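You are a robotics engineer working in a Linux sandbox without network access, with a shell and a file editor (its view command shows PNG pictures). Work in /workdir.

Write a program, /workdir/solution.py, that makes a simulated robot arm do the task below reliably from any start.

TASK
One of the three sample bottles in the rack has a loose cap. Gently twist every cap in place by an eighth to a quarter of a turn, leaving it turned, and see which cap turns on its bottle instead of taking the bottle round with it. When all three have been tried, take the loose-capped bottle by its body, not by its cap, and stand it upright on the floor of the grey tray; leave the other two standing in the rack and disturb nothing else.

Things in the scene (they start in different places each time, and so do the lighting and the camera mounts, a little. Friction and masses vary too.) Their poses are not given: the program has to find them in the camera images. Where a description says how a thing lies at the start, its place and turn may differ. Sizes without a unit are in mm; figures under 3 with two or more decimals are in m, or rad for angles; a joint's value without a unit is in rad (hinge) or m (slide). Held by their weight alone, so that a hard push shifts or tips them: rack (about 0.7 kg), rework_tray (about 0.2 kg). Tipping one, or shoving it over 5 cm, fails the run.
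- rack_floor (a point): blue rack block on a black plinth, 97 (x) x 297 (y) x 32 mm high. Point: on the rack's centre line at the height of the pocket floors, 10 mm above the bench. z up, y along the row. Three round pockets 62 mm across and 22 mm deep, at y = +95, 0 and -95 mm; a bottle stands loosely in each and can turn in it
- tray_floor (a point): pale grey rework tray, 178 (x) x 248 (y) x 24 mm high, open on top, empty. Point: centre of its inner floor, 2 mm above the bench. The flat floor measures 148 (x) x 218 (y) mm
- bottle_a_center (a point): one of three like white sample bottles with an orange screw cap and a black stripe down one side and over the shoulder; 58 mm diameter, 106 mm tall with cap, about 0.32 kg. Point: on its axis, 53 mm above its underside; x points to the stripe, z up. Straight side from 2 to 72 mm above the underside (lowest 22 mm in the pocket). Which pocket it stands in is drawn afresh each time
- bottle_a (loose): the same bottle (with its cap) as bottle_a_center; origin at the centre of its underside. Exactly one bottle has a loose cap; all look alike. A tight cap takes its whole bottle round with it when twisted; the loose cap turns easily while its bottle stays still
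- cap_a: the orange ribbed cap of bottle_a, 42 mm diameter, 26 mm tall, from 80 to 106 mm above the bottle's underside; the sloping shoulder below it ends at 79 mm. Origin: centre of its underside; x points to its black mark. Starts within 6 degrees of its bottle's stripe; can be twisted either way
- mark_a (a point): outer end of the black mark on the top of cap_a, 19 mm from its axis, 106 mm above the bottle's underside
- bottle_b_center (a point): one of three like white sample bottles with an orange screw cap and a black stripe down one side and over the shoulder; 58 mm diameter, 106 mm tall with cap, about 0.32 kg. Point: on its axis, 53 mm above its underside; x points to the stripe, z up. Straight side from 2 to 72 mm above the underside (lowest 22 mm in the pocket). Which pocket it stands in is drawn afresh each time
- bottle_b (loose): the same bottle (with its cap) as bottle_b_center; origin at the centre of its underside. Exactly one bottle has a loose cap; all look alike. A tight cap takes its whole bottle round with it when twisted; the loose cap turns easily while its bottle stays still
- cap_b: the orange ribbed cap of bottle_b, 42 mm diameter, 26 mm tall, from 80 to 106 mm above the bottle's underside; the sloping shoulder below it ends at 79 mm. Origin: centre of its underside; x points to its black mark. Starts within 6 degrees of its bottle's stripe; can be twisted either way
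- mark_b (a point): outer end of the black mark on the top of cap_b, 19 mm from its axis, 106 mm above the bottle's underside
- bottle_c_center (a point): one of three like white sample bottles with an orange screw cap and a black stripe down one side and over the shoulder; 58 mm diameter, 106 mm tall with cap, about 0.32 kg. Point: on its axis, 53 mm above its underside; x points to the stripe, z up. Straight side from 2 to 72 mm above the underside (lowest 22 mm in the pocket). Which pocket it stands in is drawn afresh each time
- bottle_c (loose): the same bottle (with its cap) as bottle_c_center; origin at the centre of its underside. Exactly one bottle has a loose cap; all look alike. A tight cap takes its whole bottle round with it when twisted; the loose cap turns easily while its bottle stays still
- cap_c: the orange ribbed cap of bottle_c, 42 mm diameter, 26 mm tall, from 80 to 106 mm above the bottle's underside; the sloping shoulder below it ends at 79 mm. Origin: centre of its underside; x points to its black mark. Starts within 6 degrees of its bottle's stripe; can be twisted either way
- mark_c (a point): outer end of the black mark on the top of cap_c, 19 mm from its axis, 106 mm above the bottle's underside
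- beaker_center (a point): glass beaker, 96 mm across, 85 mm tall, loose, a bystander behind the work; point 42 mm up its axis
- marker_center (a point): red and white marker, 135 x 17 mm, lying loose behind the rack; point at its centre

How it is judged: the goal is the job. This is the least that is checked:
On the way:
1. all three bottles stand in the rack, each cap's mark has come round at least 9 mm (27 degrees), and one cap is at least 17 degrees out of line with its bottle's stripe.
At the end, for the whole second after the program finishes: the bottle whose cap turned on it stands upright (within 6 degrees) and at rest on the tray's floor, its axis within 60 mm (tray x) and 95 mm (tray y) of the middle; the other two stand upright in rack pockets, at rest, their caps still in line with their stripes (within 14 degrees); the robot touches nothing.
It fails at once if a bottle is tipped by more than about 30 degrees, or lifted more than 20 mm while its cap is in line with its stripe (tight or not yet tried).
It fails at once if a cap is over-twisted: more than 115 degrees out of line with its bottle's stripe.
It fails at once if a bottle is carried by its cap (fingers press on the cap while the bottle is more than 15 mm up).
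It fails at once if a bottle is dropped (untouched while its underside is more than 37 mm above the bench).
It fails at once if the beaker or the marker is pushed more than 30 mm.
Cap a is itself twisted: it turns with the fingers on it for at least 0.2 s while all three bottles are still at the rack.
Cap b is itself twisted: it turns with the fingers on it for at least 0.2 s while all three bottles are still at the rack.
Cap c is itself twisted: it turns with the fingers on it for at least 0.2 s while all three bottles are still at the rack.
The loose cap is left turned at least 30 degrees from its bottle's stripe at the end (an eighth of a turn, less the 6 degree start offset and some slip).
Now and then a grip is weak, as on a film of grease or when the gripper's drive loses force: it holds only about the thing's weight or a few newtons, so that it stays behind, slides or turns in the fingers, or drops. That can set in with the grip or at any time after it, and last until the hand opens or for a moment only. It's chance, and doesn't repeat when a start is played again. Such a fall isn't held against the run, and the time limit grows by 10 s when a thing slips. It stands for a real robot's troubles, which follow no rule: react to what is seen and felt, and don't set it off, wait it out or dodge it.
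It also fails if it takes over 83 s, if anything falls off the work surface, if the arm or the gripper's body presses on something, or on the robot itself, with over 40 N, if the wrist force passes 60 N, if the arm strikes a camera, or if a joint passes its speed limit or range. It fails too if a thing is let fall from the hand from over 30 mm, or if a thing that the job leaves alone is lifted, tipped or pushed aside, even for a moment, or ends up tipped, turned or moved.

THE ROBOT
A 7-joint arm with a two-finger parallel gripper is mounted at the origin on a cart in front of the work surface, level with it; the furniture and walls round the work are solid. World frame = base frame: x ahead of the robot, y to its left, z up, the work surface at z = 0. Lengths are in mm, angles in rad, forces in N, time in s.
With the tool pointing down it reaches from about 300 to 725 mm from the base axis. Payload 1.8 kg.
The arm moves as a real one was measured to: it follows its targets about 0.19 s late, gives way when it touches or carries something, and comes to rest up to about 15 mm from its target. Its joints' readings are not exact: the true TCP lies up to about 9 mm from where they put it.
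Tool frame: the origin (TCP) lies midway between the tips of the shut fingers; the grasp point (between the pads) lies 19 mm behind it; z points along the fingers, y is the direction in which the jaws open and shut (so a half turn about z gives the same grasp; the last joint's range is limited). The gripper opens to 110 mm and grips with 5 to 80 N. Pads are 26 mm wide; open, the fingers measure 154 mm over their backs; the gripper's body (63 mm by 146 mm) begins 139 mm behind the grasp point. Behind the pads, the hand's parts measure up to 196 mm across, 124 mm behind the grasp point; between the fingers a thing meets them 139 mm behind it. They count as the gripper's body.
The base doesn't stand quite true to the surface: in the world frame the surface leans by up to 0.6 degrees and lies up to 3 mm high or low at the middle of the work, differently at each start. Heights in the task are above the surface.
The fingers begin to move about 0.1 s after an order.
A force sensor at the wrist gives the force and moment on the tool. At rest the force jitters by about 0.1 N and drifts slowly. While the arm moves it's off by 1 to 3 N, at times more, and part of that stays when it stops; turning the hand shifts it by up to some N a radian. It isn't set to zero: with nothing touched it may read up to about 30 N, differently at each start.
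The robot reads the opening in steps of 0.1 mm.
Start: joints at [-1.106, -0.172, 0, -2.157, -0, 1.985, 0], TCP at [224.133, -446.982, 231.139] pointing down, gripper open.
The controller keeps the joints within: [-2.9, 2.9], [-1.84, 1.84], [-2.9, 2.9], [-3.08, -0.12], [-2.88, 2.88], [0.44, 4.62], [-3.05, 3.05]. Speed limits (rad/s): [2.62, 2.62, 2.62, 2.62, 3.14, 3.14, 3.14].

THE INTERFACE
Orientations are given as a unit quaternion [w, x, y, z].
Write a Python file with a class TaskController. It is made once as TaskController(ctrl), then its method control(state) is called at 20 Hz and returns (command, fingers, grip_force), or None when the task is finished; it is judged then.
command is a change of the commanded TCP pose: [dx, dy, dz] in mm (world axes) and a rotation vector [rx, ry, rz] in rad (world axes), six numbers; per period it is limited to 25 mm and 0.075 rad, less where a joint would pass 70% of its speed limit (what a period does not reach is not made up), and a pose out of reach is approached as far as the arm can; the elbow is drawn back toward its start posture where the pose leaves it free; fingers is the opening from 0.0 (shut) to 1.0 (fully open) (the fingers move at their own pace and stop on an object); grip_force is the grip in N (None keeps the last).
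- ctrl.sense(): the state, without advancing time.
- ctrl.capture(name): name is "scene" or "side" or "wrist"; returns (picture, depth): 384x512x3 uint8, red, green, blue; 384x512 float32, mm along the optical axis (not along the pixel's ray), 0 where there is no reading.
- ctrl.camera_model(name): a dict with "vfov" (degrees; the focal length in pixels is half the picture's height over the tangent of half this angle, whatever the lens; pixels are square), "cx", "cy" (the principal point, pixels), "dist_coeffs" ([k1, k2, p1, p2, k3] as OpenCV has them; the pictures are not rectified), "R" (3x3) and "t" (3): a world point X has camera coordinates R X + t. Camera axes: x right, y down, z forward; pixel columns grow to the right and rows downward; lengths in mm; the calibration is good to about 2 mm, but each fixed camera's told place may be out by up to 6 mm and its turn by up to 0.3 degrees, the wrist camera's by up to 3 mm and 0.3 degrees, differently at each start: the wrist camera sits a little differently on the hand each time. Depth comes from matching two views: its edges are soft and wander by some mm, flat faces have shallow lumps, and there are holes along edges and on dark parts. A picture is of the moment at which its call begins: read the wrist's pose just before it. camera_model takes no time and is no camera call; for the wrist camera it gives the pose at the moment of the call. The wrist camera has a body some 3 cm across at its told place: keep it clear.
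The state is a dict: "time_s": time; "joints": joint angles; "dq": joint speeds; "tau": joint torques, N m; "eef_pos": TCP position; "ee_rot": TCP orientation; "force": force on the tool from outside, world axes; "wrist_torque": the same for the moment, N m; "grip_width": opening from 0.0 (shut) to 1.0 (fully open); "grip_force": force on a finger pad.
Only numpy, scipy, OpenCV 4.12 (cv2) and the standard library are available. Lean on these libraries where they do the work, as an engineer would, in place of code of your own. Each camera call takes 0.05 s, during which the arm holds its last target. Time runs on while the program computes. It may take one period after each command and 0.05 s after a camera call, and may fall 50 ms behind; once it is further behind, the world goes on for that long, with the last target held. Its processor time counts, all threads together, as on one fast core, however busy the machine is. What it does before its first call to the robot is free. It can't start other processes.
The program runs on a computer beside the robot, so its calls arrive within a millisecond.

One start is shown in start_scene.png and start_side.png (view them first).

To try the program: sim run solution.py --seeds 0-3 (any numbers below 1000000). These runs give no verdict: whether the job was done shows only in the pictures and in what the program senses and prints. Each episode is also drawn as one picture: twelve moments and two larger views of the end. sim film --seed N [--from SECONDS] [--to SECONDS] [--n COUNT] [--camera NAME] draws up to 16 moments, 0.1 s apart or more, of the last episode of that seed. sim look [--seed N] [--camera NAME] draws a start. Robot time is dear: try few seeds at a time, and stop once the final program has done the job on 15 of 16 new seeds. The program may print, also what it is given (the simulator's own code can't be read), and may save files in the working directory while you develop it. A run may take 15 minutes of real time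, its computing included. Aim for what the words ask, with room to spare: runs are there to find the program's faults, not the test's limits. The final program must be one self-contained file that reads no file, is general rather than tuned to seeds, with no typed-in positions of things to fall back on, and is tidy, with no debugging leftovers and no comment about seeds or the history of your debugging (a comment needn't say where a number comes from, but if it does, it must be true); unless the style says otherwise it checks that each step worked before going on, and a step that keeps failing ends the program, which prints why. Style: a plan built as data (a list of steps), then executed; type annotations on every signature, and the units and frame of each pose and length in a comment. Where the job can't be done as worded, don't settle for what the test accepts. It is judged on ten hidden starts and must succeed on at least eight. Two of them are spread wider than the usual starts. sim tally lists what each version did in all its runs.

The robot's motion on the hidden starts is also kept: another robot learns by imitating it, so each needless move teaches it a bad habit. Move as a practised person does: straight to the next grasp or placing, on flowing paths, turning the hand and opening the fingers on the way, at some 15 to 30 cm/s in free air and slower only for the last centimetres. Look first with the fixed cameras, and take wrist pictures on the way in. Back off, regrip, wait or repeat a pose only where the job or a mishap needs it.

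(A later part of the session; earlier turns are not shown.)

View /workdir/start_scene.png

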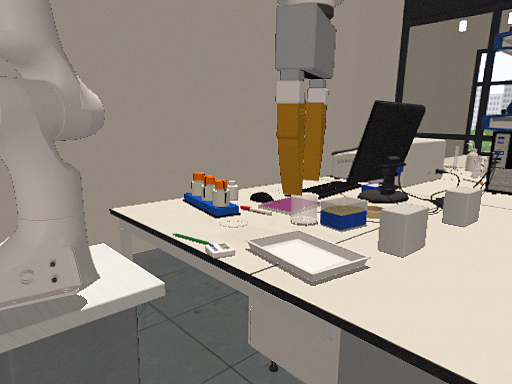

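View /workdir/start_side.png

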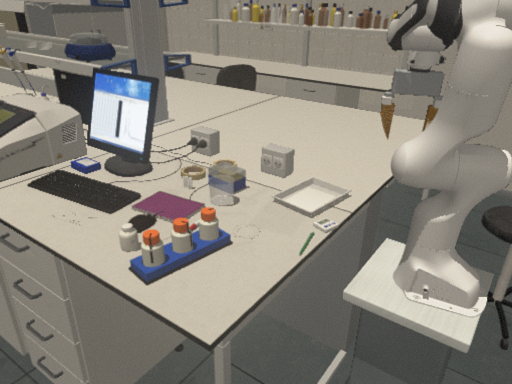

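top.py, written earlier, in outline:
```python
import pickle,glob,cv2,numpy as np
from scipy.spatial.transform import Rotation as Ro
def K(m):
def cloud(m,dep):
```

```bash
cd /workdir; cat > solution.py <<'E'
"""Twist the three caps, see which one is loose, and stand that bottle in the tray.

Units: lengths in mm, angles in rad, forces in N, times in s.
Frames: positions are in the world (base) frame unless a comment says "tool frame".
A pose is [x, y, z, yaw]: the TCP in the world frame, the fingers pointing down, and the
heading of the tool's x axis (the side that carries the wrist camera) about world z.
"""
from __future__ import annotations

from collections import deque
from dataclasses import dataclass, field
from typing import Any, Callable, Generator, Iterator

import cv2
import numpy as np
from scipy.ndimage import gaussian_filter1d, uniform_filter1d
from scipy.optimize import least_squares
from scipy.spatial.transform import Rotation

Array = np.ndarray
Command = tuple[Array, float, float]  # TCP change (mm, rad, world axes), opening 0..1, grip in N
Motion = Generator[Command, None, Any]

# The things (mm).
CAP_RADIUS = 21.0
CAP_HEIGHT = 26.0
BODY_RADIUS = 29.0
BOTTLE_HEIGHT = 106.0
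SHOULDER_DEPTHS = (27.0, 34.0)  # upper and lower edge of the shoulder, below the cap's top
PITCH = 95.0                    # between pockets
POCKET_FLOOR = 10.0             # above the bench
RACK_HEIGHT = 32.0              # above the bench
RACK_HALF = np.array([48.5, 148.5])        # rack frame x, y
TRAY_HALF = np.array([89.0, 124.0])        # outside; tray frame x, y
TRAY_FLOOR_HALF = np.array([74.0, 109.0])  # flat floor; tray frame x, y
TRAY_FLOOR = 2.0                # above the bench
TRAY_HEIGHT = 24.0              # above the bench

# The robot.
PERIOD = 0.05        # s
LAG = 0.21           # s by which the arm trails its target
MAX_STEP = 24.0      # mm per period
MAX_TURN = 0.072     # rad per period
STROKE = 110.0       # mm, full opening
WRIST_RANGE = 2.75   # rad of the last joint that the plan may use
REACH = (300.0, 725.0)  # mm from the base axis
# Hull of one finger (mm, tool frame, y counted outward from its pad).
FINGER_HULL = np.array([[s * x, y, z] for s in (-1, 1) for x, y, z in
                        ((14, 0, 0), (14, 2, 0), (17, 17, -55), (19, 0, -150), (19, 45, -150))], float)
PALM_ROW = 355       # the gripper's body fills the wrist picture below this pixel row

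# The way the job is done.
TWIST = np.radians(66.0)        # midway between an eighth and a quarter of a turn
TWIST_ENOUGH = np.radians(50.0)
IN_LINE = np.radians(14.0)      # mark to stripe, tight cap
OUT_OF_LINE = np.radians(33.0)  # mark to stripe, loose cap
CAP_GRIP_DEPTH = 18.0           # mm, TCP below the cap's top
BODY_GRIP_DEPTH = 72.0          # mm, TCP below the cap's top
CAP_OPENING = 74.0              # mm
BODY_OPENING = 86.0             # mm
CAP_SHUT = 30.0                 # mm
BODY_SHUT = 48.0                # mm; wider than the cap, so a sliding bottle is never held by it
CAP_FORCE = 15.0                # N
BODY_FORCE = 40.0               # N
SEAT_FORCE = 2.5                # N, downward, keeps a bottle on its pocket floor while twisting
TOUCH_FORCE = 4.5               # N, rise that tells a carried bottle has landed
BUMP_FORCE = 15.0               # N, change that stops a free move
CLEARANCE = 18.0                # mm, above whatever the fingers or the bottle pass over
SPEED = 280.0                   # mm/s in free air
CARRY_SPEED = 220.0             # mm/s
LANDING_SPEED = 25.0            # mm/s
ACCELERATION = 650.0            # mm/s^2
TWIST_SPEED = 1.25              # rad/s at the peak
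TRIES = 3


class StepFailed(Exception):
    """A step could not be done; the message says why."""


def wrap(angle: Any) -> Any:
    """The same angle (rad) within -pi..pi."""
    return (angle + np.pi) % (2 * np.pi) - np.pi


def heading(vector: Array) -> float:
    """Direction (rad) of a vector's x, y part."""
    return float(np.arctan2(vector[1], vector[0]))


def turned(points: Array, angle: float) -> Array:
    """x, y points (mm) turned about the origin by angle (rad)."""
    c, s = np.cos(angle), np.sin(angle)
    return points @ np.array([[c, s], [-s, c]])


def up(height: float) -> Array:
    """A vertical offset (mm, world axes)."""
    return np.array([0.0, 0.0, height])


def limited(vector: Array, size: float) -> Array:
    """The vector, shortened to at most size."""
    return vector * min(1.0, size / max(float(np.linalg.norm(vector)), 1e-9))


def ease(fraction: Any) -> Any:
    """Smooth rise from 0 to 1."""
    return 0.5 - 0.5 * np.cos(np.pi * np.clip(fraction, 0.0, 1.0))


def segment_distance(point: Array, starts: Array, ends: Array) -> Array:
    """Distance (mm) of an x, y point from each of a set of x, y segments."""
    along = ends - starts
    share = ((point - starts) * along).sum(-1) / np.maximum((along ** 2).sum(-1), 1e-9)
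    return np.linalg.norm(starts + np.clip(share, 0, 1)[..., None] * along - point, axis=-1)


def tool_rotation(state: dict) -> Rotation:
    """The measured tool frame in the world frame."""
    return Rotation.from_quat(state["ee_rot"], scalar_first=True)


# ---------------------------------------------------------------- cameras

class Camera:
    """A calibrated camera at one moment."""

    def __init__(self, model: dict) -> None:
        focal = 192.0 / np.tan(np.radians(model["vfov"]) / 2)  # pixels
        self.matrix = np.array([[focal, 0, model["cx"]], [0, focal, model["cy"]], [0, 0, 1]])
        self.distortion = np.asarray(model["dist_coeffs"], float)
        self.rotation = np.asarray(model["R"], float)             # world to camera axes
        self.origin = -self.rotation.T @ np.asarray(model["t"])   # mm, world

    def project(self, points: Array) -> Array:
        """Pixels (column, row) of world points (mm)."""
        local = (points.reshape(-1, 3) - self.origin) @ self.rotation.T
        local[:, :2] = np.clip(local[:, :2] / np.maximum(local[:, 2:], 1.0), -1.5, 1.5)
        local[:, 2] = 1.0
        pixels = cv2.projectPoints(local, np.zeros(3), np.zeros(3), self.matrix, self.distortion)[0]
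        return pixels.reshape(points.shape[:-1] + (2,)).astype(np.float32)

    def rays(self, pixels: Array) -> Array:
        """World directions through pixels (column, row), per mm along the optical axis."""
        flat = cv2.undistortPoints(pixels.reshape(-1, 1, 2).astype(float), self.matrix, self.distortion)
        return np.c_[flat.reshape(-1, 2), np.ones(len(flat))] @ self.rotation

    def at_height(self, rays: Array, z: float) -> Array:
        """World x, y (mm) where rays pass height z (mm)."""
        return self.origin[:2] + rays[:, :2] * ((z - self.origin[2]) / rays[:, 2:])


@dataclass
class View:
    """One picture, with the camera that took it."""
    camera: Camera
    picture: Array
    depth: Array  # mm along the optical axis
    clear: Array  # 1 where the robot's own hand is not in the way

    def points(self, mask: Array) -> Array:
        """World points (mm) of the masked pixels that have a depth."""
        rows, columns = np.nonzero(mask & (self.depth > 0))
        if not len(rows):
            return np.zeros((0, 3))
        rays = self.camera.rays(np.c_[columns, rows])
        return self.camera.origin + rays * self.depth[rows, columns, None]

    def sample(self, points: Array) -> tuple[Array, Array]:
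        """Colour at a 2-D grid of world points (mm), and whether the hand leaves each in view."""
        pixels = self.camera.project(points)
        return (cv2.remap(self.picture, pixels, None, cv2.INTER_LINEAR),
                cv2.remap(self.clear, pixels, None, cv2.INTER_NEAREST) > 0)


def orange(picture: Array) -> Array:
    """Mask of the pixels coloured like a cap, in light or shade."""
    return cv2.inRange(cv2.cvtColor(picture, cv2.COLOR_RGB2HSV), (4, 115, 55), (22, 255, 255)) > 0


def hand_mask(camera: Camera, state: dict) -> Array:
    """1 where the wrist picture is free of the fingers and the palm."""
    covered = np.zeros((384, 512), np.uint8)
    covered[PALM_ROW:] = 1
    for side in (-1, 1):
        finger = (FINGER_HULL + [0, state["grip_width"] * STROKE / 2, 0]) * [1, side, 1]  # mm, tool frame
        pixels = camera.project(tool_rotation(state).apply(finger) + state["eef_pos"])
        cv2.fillConvexPoly(covered, cv2.convexHull(np.round(pixels).astype(np.int32)), 1)
    return 1 - cv2.dilate(covered, np.ones((5, 5), np.uint8))


def mount_error(view: View, state: dict) -> Array:
    """How far (mm, tool frame) the wrist camera sees the open fingertips' midpoint from the TCP."""
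    across = np.arange(-25, 25, 0.25)                                          # mm, tool x
    outward = state["grip_width"] * STROKE / 2 + np.arange(-10, 10, 0.25)      # mm, tool |y|
    x, y = np.meshgrid(across, outward, indexing="ij")
    tips = []
    for side in (-1, 1):
        plane = tool_rotation(state).apply(np.c_[x.ravel(), side * y.ravel(), np.zeros(x.size)])
        finger = orange(view.sample((plane + state["eef_pos"]).reshape(x.shape + (3,)))[0])
        edge = np.where(finger.any(1), outward[finger.argmax(1)], np.inf)
        pad = np.median(edge[np.abs(across) < 7])
        span = across[edge < pad + 1.0]
        if not len(span) or not 22 < np.ptp(span) < 32:
            raise StepFailed("the wrist camera does not show the fingertips")
        tips.append([(span.min() + span.max()) / 2, side * pad, 0.0])
    return np.mean(tips, axis=0)


# ---------------------------------------------------------------- the survey by the fixed cameras

MAP_CELL = 4.0                            # mm
MAP_CORNER = np.array([160.0, -780.0])    # mm, world x, y; the map covers the arm's reach ahead
MAP_SHAPE = (160, 390)


def levelled_points(view: View) -> tuple[Array, Array]:
    """Points within reach (mm; world x, y and height above the bench), and which are orange."""
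    near = (view.depth > 0) & (view.depth < 2200)
    points, coloured = view.points(near), orange(view.picture)[near]
    radius = np.hypot(points[:, 0], points[:, 1])
    keep = (radius > REACH[0] - 50) & (radius < REACH[1] + 120) & (np.abs(points[:, 2] - 80) < 120)
    points, coloured = points[keep], coloured[keep]
    design = np.c_[points[:, :2], np.ones(len(points))]
    plane = np.array([0.0, 0.0, np.median(points[points[:, 2] < 30, 2])])
    for band in (12.0, 7.0, 4.0):  # mm
        on = np.abs(design @ plane - points[:, 2]) < band
        plane = np.linalg.lstsq(design[on], points[on, 2], rcond=None)[0]
    points[:, 2] -= design @ plane
    return points, coloured


def plan_view(points: Array) -> Array:
    """Map (0..1) of where the points lie, seen from above."""
    extent = np.c_[MAP_CORNER, MAP_CORNER + MAP_CELL * np.array(MAP_SHAPE)]
    counts = np.histogram2d(points[:, 0], points[:, 1], bins=MAP_SHAPE, range=extent)[0]
    return cv2.GaussianBlur(np.minimum(counts / 2, 1).astype(np.float32), (0, 0), 1.0)


def best_match(image: Array, template: Callable[[Array], Array]) -> tuple[float, Array, float]:
    """Score, world x, y (mm) and turn (rad) at which a template, a function of its own x, y, fits a map."""
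    grid = np.moveaxis(np.mgrid[-40:41, -40:41], 0, -1) * MAP_CELL
    best = (-np.inf, np.zeros(2), 0.0)
    for angle in np.radians(np.arange(-90, 90, 4)):
        kernel = template(turned(grid, -angle)).astype(np.float32)
        _, score, _, cell = cv2.minMaxLoc(cv2.filter2D(image, -1, kernel, borderType=cv2.BORDER_CONSTANT))
        if score > best[0]:
            best = (score, MAP_CORNER + (np.array(cell[::-1]) + 0.5) * MAP_CELL, float(angle))
    return best


def row_template(local: Array) -> Array:
    """Three caps in a row, at rack frame x, y (mm)."""
    along = np.abs(local[..., 1])
    caps = np.hypot(local[..., 0], np.minimum(along, np.abs(along - PITCH))) < CAP_RADIUS + 3
    return caps / caps.sum()


def tray_template(local: Array) -> Array:
    """A raised rim round an empty floor, at tray frame x, y (mm)."""
    outside = (np.abs(local) - TRAY_HALF).max(-1)
    rim, floor = (outside > -12) & (outside < 0), outside < -22
    return rim / rim.sum() - floor / floor.sum()


@dataclass
class Layout:
    """Where things are, to about a centimetre."""
    caps: Array       # centres of the three caps' tops (mm, world)
    rack_turn: float  # rad about world z
    tray: Array       # centre of the tray (mm, world x, y)
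    tray_turn: float  # rad about world z
    clutter: Array    # points on everything that stands up outside the rack (mm, world)

    def in_tray(self, point: Array) -> bool:
        """Whether a bottle whose axis is at point (mm, world) has room on the tray's flat floor."""
        local = turned(point[:2] - self.tray, -self.tray_turn)
        return bool(np.all(np.abs(local) < TRAY_FLOOR_HALF - BODY_RADIUS))


def find_layout(views: list[View]) -> Layout:
    """Find the row of caps and the tray in the fixed cameras' views."""
    points, coloured = (np.concatenate(part) for part in zip(*map(levelled_points, views)))
    height, top = points[:, 2], POCKET_FLOOR + BOTTLE_HEIGHT
    on_caps = points[coloured & (height > top - CAP_HEIGHT - 8) & (height < top + 12)]
    _, rack, rack_turn = best_match(plan_view(on_caps), row_template)
    caps = rack + turned(np.outer([-1, 0, 1], [0, PITCH]), rack_turn)
    if any((np.linalg.norm(on_caps[:, :2] - cap, axis=1) < 30).sum() < 20 for cap in caps):
        raise StepFailed("the fixed cameras do not show three caps in a row")
    off_rack = (np.abs(turned(points[:, :2] - rack, -rack_turn)) - RACK_HALF).max(1) > 12
    on_rim = off_rack & (height > TRAY_HEIGHT / 2 - 1) & (height < TRAY_HEIGHT + 6)
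    score, tray, tray_turn = best_match(plan_view(points[on_rim]), tray_template)
    if score < 0.22:
        raise StepFailed("the fixed cameras do not show the tray")
    return Layout(np.c_[caps, np.full(3, top)], rack_turn, tray, tray_turn, points[off_rack & (height > 10)])


# ---------------------------------------------------------------- a bottle in the wrist camera

BEARINGS = np.radians(np.arange(0, 360, 2))  # rad about world z, round a bottle


def rings(top: Array, radii: Array, depths: Array) -> Array:
    """World points (mm) [bearing, ring] round a bottle's axis, at depths (mm) below its cap's top."""
    x, y = np.outer(np.cos(BEARINGS), radii), np.outer(np.sin(BEARINGS), radii)
    return top + np.dstack([x, y, np.zeros_like(x) - depths])


def cap_in_view(camera: Camera, clear: Array, top: Array) -> bool:
    """Whether most of the top of a cap at top (mm, world) shows past the fingers."""
    pixels = camera.project(rings(top, np.array([CAP_RADIUS]), np.zeros(1)))
    return bool(cv2.remap(clear, pixels, None, cv2.INTER_NEAREST).mean() > 0.7)


def locate_cap(view: View, guess: Array, radius: float, rise: float = 15.0) -> Array | None:
    """Centre (mm, world) of the top of an upright cap within radius sideways and rise up or down of guess."""
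    coloured = orange(view.picture) & (view.clear > 0)
    points = view.points(coloured)
    near = points[(np.linalg.norm(points[:, :2] - guess[:2], axis=1) < radius + CAP_RADIUS)
                  & (np.abs(points[:, 2] - guess[2]) < rise)]
    if len(near) < 200:
        return None
    level = np.percentile(near[:, 2], 70)
    face = near[np.abs(near[:, 2] - level) < 3.0]
    start, z = np.median(face[:, :2], axis=0), float(np.median(face[:, 2]))

    # The rays through the cap's outline graze a cylinder of the cap's size.
    outline = cv2.morphologyEx(coloured.astype(np.uint8), cv2.MORPH_GRADIENT,
                               cv2.getStructuringElement(cv2.MORPH_CROSS, (3, 3)))
    rows, columns = np.nonzero(outline & cv2.erode(view.clear, np.ones((5, 5), np.uint8)))
    if len(rows) < 100:
        return None
    rays = view.camera.rays(np.c_[columns, rows])
    upper, lower = view.camera.at_height(rays, z), view.camera.at_height(rays, z - CAP_HEIGHT)
    close = np.abs(segment_distance(start, upper, lower) - CAP_RADIUS) < 8.0
    if close.sum() < 100:
        return None
    upper, lower = upper[close], lower[close]
    fit = least_squares(lambda centre: segment_distance(centre, upper, lower) - CAP_RADIUS,
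                        start, loss="cauchy", f_scale=1.0, max_nfev=15)
    if (np.abs(fit.fun) < 1.5).mean() < 0.5 or np.linalg.norm(fit.x - guess[:2]) > radius:
        return None
    return np.r_[fit.x, z]


def darkest_bearing(darkness: Array) -> float | None:
    """Bearing (rad) of the middle of the black band in a profile (0..1) over BEARINGS."""
    smooth = uniform_filter1d(darkness, 3, mode="wrap")
    if smooth.max() < 0.55:
        return None
    peak = BEARINGS[smooth.argmax()]
    offsets = wrap(BEARINGS - peak)
    return float(peak + np.average(offsets, weights=darkness * (np.abs(offsets) < 0.3)))


def mark_bearing(view: View, top: Array) -> float | None:
    """Bearing (rad, world) of the black mark on the cap at top (mm, world)."""
    colour, clear = view.sample(rings(top, np.arange(9.0, 17.0), np.zeros(8)))
    if clear.mean() < 0.7:
        return None
    red = colour[..., 0].astype(float)
    return darkest_bearing(((red < 0.5 * np.percentile(red[clear], 25)) & clear).mean(1))


def stripe_profile(view: View, top: Array, others: list[Array]) -> Array:
    """Blackness (0..1) over BEARINGS of the shoulder of the bottle at top (mm, world); NaN where hidden."""
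    radii = np.arange(24.0, 28.1, 0.5)
    points = rings(top, radii, np.interp(radii, (CAP_RADIUS, BODY_RADIUS), SHOULDER_DEPTHS))
    colour, clear = view.sample(points)
    rays = points.reshape(-1, 3) - view.camera.origin
    for cap in [top, *others]:
        upper, lower = (view.camera.at_height(rays, cap[2] - depth) for depth in (0.0, CAP_HEIGHT))
        clear &= (segment_distance(cap[:2], upper, lower) > CAP_RADIUS + 1.2).reshape(clear.shape)
    clear &= ~orange(colour)
    count = clear.sum(1)
    if not count.any():
        return np.full(len(BEARINGS), np.nan)
    value = colour.max(-1).astype(float)
    black = (value < 0.55 * np.percentile(value[clear], 30)) & clear
    return np.where(count >= 3, black.sum(1) / np.maximum(count, 1), np.nan)


@dataclass
class Bottle:
    """What is known of one bottle."""
    name: str
    top: Array                       # centre of the cap's top (mm, world)
    doubt: float = 40.0              # mm by which top may be out sideways
    first_mark: float | None = None  # rad, world: the mark before the twist
    mark: float | None = None        # rad, world: the mark as last seen
    shoulders: list[Array] = field(default_factory=list)  # stripe profiles since the twist

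    def twisted_by(self) -> float:
        """How far (rad) the mark has come round."""
        return float(wrap(self.mark - self.first_mark))

    def shoulder(self) -> Array:
        """The mean stripe profile over BEARINGS; NaN where no view showed the shoulder."""
        profiles = np.ma.masked_invalid([np.full(len(BEARINGS), np.nan), *self.shoulders])
        return profiles.mean(0).filled(np.nan)

    def misalignment(self) -> float | None:
        """Angle (rad) between the mark and the stripe, if the stripe has been seen."""
        stripe = darkest_bearing(np.nan_to_num(self.shoulder()))
        return None if stripe is None else abs(float(wrap(self.mark - stripe)))

    def is_loose(self) -> bool | None:
        """Whether the cap turned on the bottle; None while the pictures leave it open."""
        angle = self.misalignment()
        if angle is not None:
            return True if angle > OUT_OF_LINE else False if angle < IN_LINE else None
        shoulder = self.shoulder()
        bare_now, bare_before = (bool(np.all(shoulder[np.abs(wrap(BEARINGS - mark)) < 0.1] < 0.3))
                                 for mark in (self.mark, self.first_mark))
        return None if bare_now == bare_before else bare_now


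# ---------------------------------------------------------------- moving

class Path:
    """A timed path through corners (mm, world), which it rounds, turning from one yaw (rad) to another."""

    def __init__(self, corners: list[Array], yaws: tuple[float, float], speed: float,
                 end_speed: float = 0.0, rounding: float = 9.0) -> None:
        line = np.array(corners, float)
        marks = np.r_[0, np.cumsum(np.linalg.norm(np.diff(line, axis=0), axis=1) + 1e-6)]  # mm
        spacing = np.linspace(0, marks[-1], int(marks[-1]) + 3)
        points = np.column_stack([np.interp(spacing, marks, axis) for axis in line.T])
        pad = int(4 * rounding) + 1
        padded = np.pad(points, ((pad, pad), (0, 0)), mode="reflect", reflect_type="odd")
        points = gaussian_filter1d(padded, rounding, axis=0)[pad:-pad]
        steps = np.linalg.norm(np.diff(points, axis=0), axis=1) + 1e-9
        along = np.r_[0, np.cumsum(steps)]
        bend = np.linalg.norm(np.gradient(np.gradient(points, along, axis=0), along, axis=0), axis=1)  # 1/mm
        squares = np.minimum(speed ** 2, 1.5 * ACCELERATION / (bend + 1e-9))  # speed squared
        squares[0], squares[-1] = 0.0, end_speed ** 2
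        gain = 2 * ACCELERATION * along
        squares = np.minimum(np.minimum.accumulate(squares - gain) + gain,
                             np.minimum.accumulate((squares + gain)[::-1])[::-1] - gain)
        speeds = np.sqrt(np.maximum(squares, 1e-6))
        times = np.r_[0, np.cumsum(2 * steps / (speeds[1:] + speeds[:-1]))]
        self.duration = max(float(times[-1]), 2.0 * abs(yaws[1] - yaws[0]) / TWIST_SPEED, PERIOD)  # s
        self.times, self.points, self.yaws = times * self.duration / times[-1], points, yaws

    def pose(self, time: float) -> Array:
        """The pose (mm, rad, world) at a time (s) from the path's start."""
        yaw = self.yaws[0] + (self.yaws[1] - self.yaws[0]) * ease(time / (0.8 * self.duration))
        return np.r_[[np.interp(time, self.times, axis) for axis in self.points.T], yaw]


class Arm:
    """Sends poses to the robot, and trims out the distance by which the arm falls short of them."""

    def __init__(self, state: dict) -> None:
        self.state = state
        self.sent_position = np.array(state["eef_pos"], float)  # mm, world
        self.sent_rotation = tool_rotation(state)
        self.pose = np.r_[self.sent_position, heading(self.sent_rotation.apply([1, 0, 0]))]  # wanted now
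        self.trim = np.zeros(3)                                 # mm, world axes
        self.history = deque([np.r_[self.time, self.sent_position]], maxlen=20)  # s, wanted position
        self.forces = deque([np.array(state["force"])], maxlen=3)
        self.opening = STROKE                                   # mm
        self.grip_force = CAP_FORCE                             # N

    def update(self, state: dict) -> None:
        """Take in this period's readings."""
        self.state = state
        self.forces.append(np.array(state["force"]))

    @property
    def time(self) -> float:
        """Time (s) of the last reading."""
        return float(self.state["time_s"])

    @property
    def position(self) -> Array:
        """The measured TCP (mm, world)."""
        return np.array(self.state["eef_pos"], float)

    @property
    def width(self) -> float:
        """The measured opening (mm)."""
        return float(self.state["grip_width"]) * STROKE

    @property
    def force(self) -> Array:
        """The wrist force (N, world axes), smoothed; it has an offset, so only changes count."""
        return np.mean(self.forces, axis=0)

    def wanted(self, ago: float) -> Array:
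        """The position (mm, world) that was wanted some time (s) ago."""
        times, *axes = np.array(self.history).T
        return np.array([np.interp(self.time - ago, times, axis) for axis in axes])

    def send(self, pose: Array, trimming: bool = True) -> Command:
        """The command for this period toward a pose (mm, rad, world)."""
        self.pose = np.array(pose, float)
        self.history.append(np.r_[self.time, self.pose[:3]])
        if trimming:
            # The error is trusted only along axes on which the wanted motion is slow.
            travel = self.wanted(LAG - 0.1) - self.wanted(LAG + 0.1)  # mm
            travel[:2] = np.linalg.norm(travel[:2])
            error = np.clip(self.wanted(LAG) - self.position, -6.0, 6.0)
            self.trim = limited(self.trim + 3.5 * PERIOD * error * np.exp(-(travel / 10.0) ** 2), 18.0)
        step = limited(self.pose[:3] + self.trim - self.sent_position, MAX_STEP)
        rotation = Rotation.from_euler("xz", [np.pi, self.pose[3]])
        turn = limited((rotation * self.sent_rotation.inv()).as_rotvec(), MAX_TURN)
        self.sent_position += step
        self.sent_rotation = Rotation.from_rotvec(turn) * self.sent_rotation
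        return np.r_[step, turn], self.opening / STROKE, self.grip_force

    def shut(self, opening: float, force: float, width: float) -> Motion:
        """Shut toward an opening (mm) with a force (N); True if the fingers stop on a thing of width (mm)."""
        self.opening, self.grip_force = opening, force
        start, last = self.time, np.inf
        while self.time - start < 1.5:
            if abs(self.width - width) < 4.0 and abs(self.width - last) < 0.35:
                return True
            last = self.width
            yield self.send(self.pose, trimming=self.width > width + 6.0)
        return False

    def release(self, opening: float) -> Motion:
        """Open to an opening (mm), waiting only until the pads are clear of what they held."""
        self.opening = opening
        start, clear = self.time, min(self.width + 10.0, opening - 2.0)
        while self.width < clear:
            if self.time - start > 1.5:
                raise StepFailed("the fingers do not open")
            yield self.send(self.pose, trimming=False)


# ---------------------------------------------------------------- the job

@dataclass(frozen=True)
class Step:
    """One entry of the plan: an action, which checks its own result, and its arguments."""
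    name: str
    action: Callable[..., Motion]
    arguments: tuple = ()


class TaskController:
    """Surveys the bench, builds the plan and carries it out."""

    def __init__(self, ctrl: Any) -> None:
        self.ctrl = ctrl
        self.arm = Arm(ctrl.sense())
        self.mount = np.zeros(3)   # mm, tool frame: error of the wrist camera's told place
        self.last_look = -np.inf   # s
        self.layout: Layout | None = None
        self.bottles: list[Bottle] = []
        self.loose: Bottle | None = None
        self.commands = self.run()

    def control(self, state: dict) -> Command | None:
        """The next command, or None when the program is over."""
        self.arm.update(state)
        return next(self.commands, None)

    def run(self) -> Iterator[Command]:
        """Execute the plan, and stop with the reason at a step that fails."""
        name = "survey the bench"
        try:
            self.survey()
            for step in self.plan():
                name = step.name
                yield from step.action(*step.arguments)
            print(f"Done: the {self.loose.name} bottle had the loose cap and stands in the tray.")
        except StepFailed as reason:
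            print(f"Stopped at '{name}': {reason}.")

    def plan(self) -> list[Step]:
        """The steps of the job. The twists alternate in direction, so the wrist never has to unwind."""
        near, middle, far = self.bottles
        # Yaws (rad, world). At `across` the jaws lie across the row and the camera trails the hand.
        bearing = heading(far.top)
        across = bearing - float(np.clip(wrap(bearing - heading(near.top - far.top)),
                                         TWIST - WRIST_RANGE, WRIST_RANGE))
        aslant = across + TWIST
        return [
            Step("twist the near cap", self.try_cap, (near, aslant, across)),
            Step("twist the middle cap", self.try_cap, (middle, across, aslant)),
            Step("twist the far cap", self.try_cap, (far, aslant, across)),
            Step("tell which cap is loose", self.choose_loose, (across,)),
            Step("stand the loose-capped bottle in the tray", self.move_to_tray, (across,)),
        ]

    # ---- seeing

    def fixed_view(self, name: str) -> View:
        """A picture from a fixed camera."""
        camera = Camera(self.ctrl.camera_model(name))
        return View(camera, *self.ctrl.capture(name), np.ones((384, 512), np.uint8))

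    def wrist_camera(self) -> tuple[Camera, dict]:
        """The wrist camera as it stands now, corrected for its mount, and the state that goes with it."""
        state, camera = self.ctrl.sense(), Camera(self.ctrl.camera_model("wrist"))
        camera.origin = camera.origin - tool_rotation(state).apply(self.mount)
        return camera, state

    def wrist_view(self) -> tuple[View, dict]:
        """A wrist picture, and the state in which it was taken."""
        camera, state = self.wrist_camera()
        view = View(camera, *self.ctrl.capture("wrist"), hand_mask(camera, state))
        self.arm.state = self.ctrl.sense()
        self.last_look = self.arm.time
        return view, state

    def survey(self) -> None:
        """Calibrate the wrist camera on the fingertips, and find the bottles and the tray."""
        for tries_left in reversed(range(TRIES)):
            try:
                self.mount = self.mount + mount_error(*self.wrist_view())
                self.layout = find_layout([self.fixed_view("scene"), self.fixed_view("side")])
                break
            except StepFailed:
                if not tries_left:
                    raise
        self.arm.state = self.ctrl.sense()
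        caps = sorted(self.layout.caps, key=lambda cap: np.linalg.norm(cap - self.arm.position))
        self.bottles = [Bottle(name, cap) for name, cap in zip(("near", "middle", "far"), caps)]

    def look(self, target: Bottle) -> bool:
        """Take a wrist picture and note what it shows; True if it showed the target's cap and mark."""
        view, _ = self.wrist_view()
        seen = False
        for bottle in self.bottles:
            undecided = bottle.first_mark is not None and bottle.misalignment() is None
            if not (bottle is target or undecided) or not cap_in_view(view.camera, view.clear, bottle.top):
                continue
            top = locate_cap(view, bottle.top, bottle.doubt)
            if top is None:
                continue
            if bottle is target:
                for other in self.bottles:
                    if other is not bottle and other.doubt > 20.0:
                        other.top = other.top + top - bottle.top
                mark = mark_bearing(view, top)
                seen = mark is not None
                bottle.top, bottle.doubt, bottle.mark = top, 20.0, mark if seen else bottle.mark
            if bottle.first_mark is not None:
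                others = [other.top for other in self.bottles if other is not bottle]
                bottle.shoulders.append(stripe_profile(view, top, others))
        return seen

    def look_until_seen(self, bottle: Bottle) -> Motion:
        """Look at a bottle from where the hand is, until its cap and mark are made out."""
        for _ in range(TRIES):
            if self.look(bottle):
                return
            yield self.arm.send(self.arm.pose, trimming=False)
        raise StepFailed(f"the wrist camera does not show the {bottle.name} cap and its mark")

    # ---- reaching

    def route(self, goal: Array, height: float) -> list[Array]:
        """Corners (mm, world) from the hand to a goal that keep the fingertips above a height (mm) between."""
        start = self.arm.pose[:3]
        across = np.r_[goal[:2] - start[:2], 0.0]
        if np.linalg.norm(across) < 12.0:
            return [start, goal]
        lean = limited(across, 5.0)
        leave = np.r_[start[:2], height] + lean if start[2] < height else start
        arrive = np.r_[goal[:2], max(height + 0.08 * np.linalg.norm(across) - 8.0, height, goal[2])]
        return [start, leave, arrive, goal]

    def reach(self, bottle: Bottle, depth: float, yaw: float, opening: float) -> Motion:
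        """Bring the fingers, open by opening (mm), to depth (mm) below a cap's top, steering by the wrist camera.

        Returns True when the hand is about to come to rest there, False if it bumped or ended off target.
        """
        arm = self.arm
        arm.opening = opening
        planned = bottle.top.copy()
        height = max(other.top[2] for other in self.bottles) + CLEARANCE
        path = Path(self.route(planned - up(depth), height), (arm.pose[3], yaw), SPEED)
        start, calm, shift, seen = arm.time, arm.force, np.zeros(3), False
        while arm.time - start < path.duration + 2.0:
            if arm.time - self.last_look > 0.22 and arm.time - start < path.duration + 0.4:
                camera, state = self.wrist_camera()
                if cap_in_view(camera, hand_mask(camera, state), bottle.top):
                    seen |= self.look(bottle)
            elapsed = arm.time - start
            shift += limited(0.4 * (bottle.top - planned - shift), 4.0)
            miss = bottle.top - up(depth) - arm.position  # mm, world axes
            if np.linalg.norm(arm.force - calm) > BUMP_FORCE:
                return False
            tolerance = 1.5 + 1.5 * max(elapsed - path.duration - 0.4, 0.0)  # mm
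            if elapsed > path.duration and np.linalg.norm(miss[:2]) < tolerance and abs(miss[2]) < 3 + tolerance:
                return seen
            yield arm.send(path.pose(elapsed + PERIOD) + np.r_[shift, 0.0])
        return False

    def follow(self, path: Path) -> Motion:
        """Run along a path until the arm has all but caught up with its end."""
        start = self.arm.time
        while self.arm.time - start < path.duration + LAG:
            yield self.arm.send(path.pose(self.arm.time - start + PERIOD))

    def rise_above(self, bottle: Bottle) -> Motion:
        """Draw the open fingers straight up, clear of a bottle's cap."""
        start, yaw = self.arm.pose[:3], self.arm.pose[3]
        end = np.r_[start[:2], max(bottle.top[2] + CLEARANCE + 7.0, start[2])]
        yield from self.follow(Path([start, end], (yaw, yaw), SPEED))

    def grasp(self, bottle: Bottle, yaw: float, by_cap: bool) -> Motion:
        """Take hold of a bottle's cap or body with the hand at a yaw (rad, world)."""
        depth, opening, grip = (
            (CAP_GRIP_DEPTH, CAP_OPENING, (CAP_SHUT, CAP_FORCE, 2 * CAP_RADIUS)) if by_cap else
            (BODY_GRIP_DEPTH, BODY_OPENING, (BODY_SHUT, BODY_FORCE, 2 * BODY_RADIUS)))
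        for _ in range(TRIES):
            if (yield from self.reach(bottle, depth, yaw, opening)):
                unloaded = self.arm.force
                if (yield from self.arm.shut(*grip)):
                    return unloaded
                yield from self.arm.release(opening)
            yield from self.rise_above(bottle)
            bottle.doubt = 40.0
        raise StepFailed(f"could not get hold of the {bottle.name} bottle's {'cap' if by_cap else 'body'}")

    # ---- twisting

    def twist(self, yaw: float, unloaded: Array) -> Motion:
        """Turn the hand to a yaw (rad, world), bearing down lightly; unloaded is the free wrist force (N)."""
        arm = self.arm
        origin, start, sink = arm.pose.copy(), arm.time, 0.0
        duration = np.pi / 2 * abs(yaw - origin[3]) / TWIST_SPEED  # s
        while arm.time - start < duration + LAG:
            load = arm.force - unloaded
            if np.linalg.norm(load) > 2 * BUMP_FORCE:
                return
            sink = float(np.clip(sink + 0.2 * (SEAT_FORCE - load[2]), -4.0, 6.0))  # mm
            turn = (yaw - origin[3]) * ease((arm.time - start + PERIOD) / duration)
            yield arm.send(origin + [0.0, 0.0, -sink, turn], trimming=False)

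    def try_cap(self, bottle: Bottle, start_yaw: float, end_yaw: float) -> Motion:
        """Twist a cap by turning the hand between two yaws (rad, world), making up for any slip."""
        wanted = end_yaw - start_yaw
        for _ in range(TRIES):
            unloaded = yield from self.grasp(bottle, start_yaw, by_cap=True)
            if bottle.first_mark is None:
                bottle.first_mark = bottle.mark
            yield from self.twist(end_yaw, unloaded)
            yield from self.arm.release(CAP_OPENING)
            bottle.shoulders.clear()
            yield from self.look_until_seen(bottle)
            if abs(bottle.twisted_by()) >= TWIST_ENOUGH:
                return
            start_yaw = end_yaw - (wanted - bottle.twisted_by())
        raise StepFailed(f"the cap came round by only {np.degrees(abs(bottle.twisted_by())):.0f} degrees")

    def verdict(self) -> Bottle | None:
        """The loose-capped bottle: the only one seen to be so, or the only one not seen to be tight."""
        seen_loose = [bottle for bottle in self.bottles if bottle.is_loose()]
        candidates = seen_loose or [bottle for bottle in self.bottles if bottle.is_loose() is None]
        return candidates[0] if len(candidates) == 1 else None

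    def choose_loose(self, yaw: float) -> Motion:
        """Decide from the pictures so far; if they leave it open, look straight down on each bottle."""
        for bottle in reversed(self.bottles):
            if self.verdict() is not None:
                break
            overhead = bottle.top + self.arm.position - self.wrist_camera()[0].origin
            overhead[2] = bottle.top[2] + 3 * CLEARANCE
            yield from self.follow(Path(self.route(overhead, overhead[2]), (self.arm.pose[3], yaw), SPEED))
            bottle.shoulders.clear()
            yield from self.look_until_seen(bottle)
        self.loose = self.verdict()
        if self.loose is None:
            raise StepFailed("the marks and stripes do not single out one loose cap")

    # ---- carrying

    def carry_route(self, bottle: Bottle) -> list[Array]:
        """Corners (mm, world) for the held bottle's underside: the lowest clear arch to above the tray's middle."""
        start = bottle.top - up(BOTTLE_HEIGHT)
        bench = self.bench_height()
        line = self.layout.tray - start[:2]
        length = float(np.linalg.norm(line))
        clutter = self.layout.clutter
        clutter = clutter[segment_distance(clutter[:, :2], start[:2], self.layout.tray) < 80.0]
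        clutter = clutter[np.linalg.norm(clutter[:, :2] - start[:2], axis=1) > BODY_RADIUS + 20.0]
        profile = [(0.0, start[2]), (length, start[2])]  # mm: distance along the line, least height there
        for distance in np.linspace(0.0, length, 60):
            place = start[:2] + line * distance / length
            heights = [bench + (RACK_HEIGHT if distance < length - 40.0 else TRAY_HEIGHT)]
            heights += [other.top[2] for other in self.bottles if other is not bottle
                        and np.linalg.norm(other.top[:2] - place) < 2 * BODY_RADIUS + 30.0]
            under = np.sort(clutter[np.linalg.norm(clutter[:, :2] - place, axis=1) < 2 * BODY_RADIUS + 10.0, 2])
            heights += list(bench + under[-15:-14])  # the few highest points may be stray readings
            profile.append((distance, max(heights) + CLEARANCE))
        hull = cv2.convexHull(np.array(profile, np.float32))[:, 0]
        arch = sorted((float(distance), float(z)) for distance, z in hull if z > start[2] + 1.0)
        return [start] + [np.r_[start[:2] + line * distance / length, z] for distance, z in arch]

    def bench_height(self) -> float:
        """World z (mm) of the bench at the rack, from the bottles that stay in it."""
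        tops = [bottle.top[2] for bottle in self.bottles if bottle is not self.loose]
        return float(np.mean(tops)) - BOTTLE_HEIGHT - POCKET_FLOOR

    def move_to_tray(self, yaw: float) -> Motion:
        """Carry the loose-capped bottle to the tray by its body, taking hold again if it gets away."""
        bottle, arm = self.loose, self.arm
        for _ in range(TRIES):
            yield from self.grasp(bottle, yaw, by_cap=False)
            yield from self.carry(bottle)
            yield from arm.release(BODY_OPENING)
            yield from self.rise_above(bottle)
            yield from self.look_until_seen(bottle)
            if self.layout.in_tray(bottle.top):
                return
        raise StepFailed("the bottle keeps slipping from the fingers")

    def carry(self, bottle: Bottle) -> Motion:
        """Carry."""
        arm = self.arm
        hold = arm.pose[:3] - (bottle.top - up(BOTTLE_HEIGHT))
        floor = np.r_[self.layout.tray, self.bench_height() + TRAY_FLOOR]
        corners = self.carry_route(bottle) + [floor + up(12.0)]
        path = Path([c + hold for c in corners], (arm.pose[3], arm.pose[3]), CARRY_SPEED, LANDING_SPEED)
        start = arm.time
        while arm.time - start < path.duration:
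            if arm.time - self.last_look > 0.22:
                self.wrist_view()
            yield arm.send(path.pose(arm.time - start + PERIOD))
        hanging = arm.force[2]
        while arm.force[2] - hanging < TOUCH_FORCE and arm.pose[2] > floor[2] + hold[2] - 25:
            yield arm.send(arm.pose - [0, 0, LANDING_SPEED * PERIOD, 0], trimming=False)
        arm.pose[2] += 4.0
        bottle.top = arm.position - hold + up(BOTTLE_HEIGHT)
E
cat > off.py <<'E'
import pickle,glob,time,numpy as np,cv2
from solution import *
np.set_printoptions(suppress=True,linewidth=200,precision=1)
from top import D
one=np.ones((384,512),'u1')
for d in D:
    t=time.process_time();l=find_layout([View(Camera(d[n][0]),*d[n][1:],one) for n in('scene','side')]);t=time.process_time()-t
    c=Camera(d['wrist'][0]);m=mount_error(View(c,*d['wrist'][1:],one),d['state'])
    print(l.caps[:,:2].round().tolist(),l.tray,round(t,2),m,d['state']['force'])
    if abs(d['state']['force'][0]-5.8)<.3: M=m;L=l
_,I=pickle.load(open('p2.pkl','rb'));ims=[]
for st,m,im,dep in I:
    c=Camera(m);c.origin-=tool_rotation(st).apply(M);v=View(c,im,dep,hand_mask(c,st));o=im.copy();o[v.clear==0]//=2
    s=''
    for g in L.caps:
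        t=time.process_time()
        top=locate_cap(v,g,40) if cap_in_view(c,v.clear,g) else None
        if top is None: s+=' '*48;continue
        mk=mark_bearing(v,top);p=stripe_profile(v,top,[x for x in L.caps if x is not g]);sb=darkest_bearing(np.nan_to_num(p))
        s+=f"{top} {np.degrees(mk or np.nan):.0f} {np.degrees(sb or np.nan):.0f} {np.isfinite(p).mean():.2f} {1e3*(time.process_time()-t):.0f}ms".ljust(48)
        for u in c.project(rings(top,np.array([21.]),np.zeros(1)))[::4,0]: cv2.circle(o,tuple(np.round(u).astype(int)),0,(0,255,0))
        for u in c.project(rings(top,np.array([27.]),np.array([32.])))[np.isfinite(p),0][::3]: cv2.circle(o,tuple(np.round(u).astype(int)),0,(255,0,255))
    print(s);ims.append(o[...,::-1])
cv2.imwrite('/tmp/w.png',np.vstack([np.hstack(ims[i:i+3]) for i in range(0,12,3)]))
E
python3 off.py
```

View /tmp/w.png

```text
[[517.0, 58.0], [494.0, 150.0], [471.0, 242.0]] [ 574. -182.] 3.72 [-2.4 -2.1  0. ] [  1.7 -10.6  -4.8]
[[453.0, 124.0], [482.0, 214.0], [511.0, 304.0]] [ 494. -118.] 3.53 [-2.8  0.5  0. ] [  5.8  11.2 -18.8]
[[547.0, 106.0], [570.0, 198.0], [593.0, 290.0]] [ 518. -118.] 2.89 [-2.7  0.6  0. ] [ -0.4  -4.1 -16.1]
[[521.0, 47.0], [518.0, 142.0], [515.0, 237.0]] [ 466. -246.] 2.89 [-1.  -0.1  0. ] [ 5.3 -0.1  0.4]
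[[459.0, 234.0], [482.0, 326.0], [505.0, 418.0]] [486. -90.] 3.41 [0.4 0.  0. ] [-13.   -1.1  -4. ]
[[420.0, 236.0], [430.0, 330.0], [440.0, 424.0]] [ 442. -334.] 2.88 [2.1 0.9 0. ] [  2.6 -13.2  -2.6]
[[488.0, 20.0], [498.0, 114.0], [508.0, 208.0]] [ 518. -342.] 3.14 [-2.   0.6  0. ] [-5.9 14.9  1.7]
[[414.0, 104.0], [430.0, 198.0], [446.0, 292.0]] [ 502. -298.] 3.29 [-1.6 -0.8  0. ] [  3.1 -10.4   1.2]
                                                                                                                                                
                                                                                                                                                
                                                                                                                                                
                                                                                                                                                
                                                                                                                                                
                                                                                                                                                
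[463.  118.1 122.5] 225 228 0.39 29ms                                                                                                           
                                                                                                                                                
[463.2 118.2 124. ] 224 228 0.59 27ms           [489.3 211.1 123.7] 69 nan 0.52 27ms                                                            
                                                                                                [517.6 303.  124.1] 163 nan 0.55 32ms           
[465.1 121.4 125.1] 227 nan 0.48 30ms           [491.8 213.8 125.5] 69 66 0.62 29ms             [518.4 304.4 125.9] 163 nan 0.47 29ms           
[464.  120.5 125.5] 228 nan 0.41 28ms           [490.  212.4 125.6] 67 nan 0.41 28ms
```

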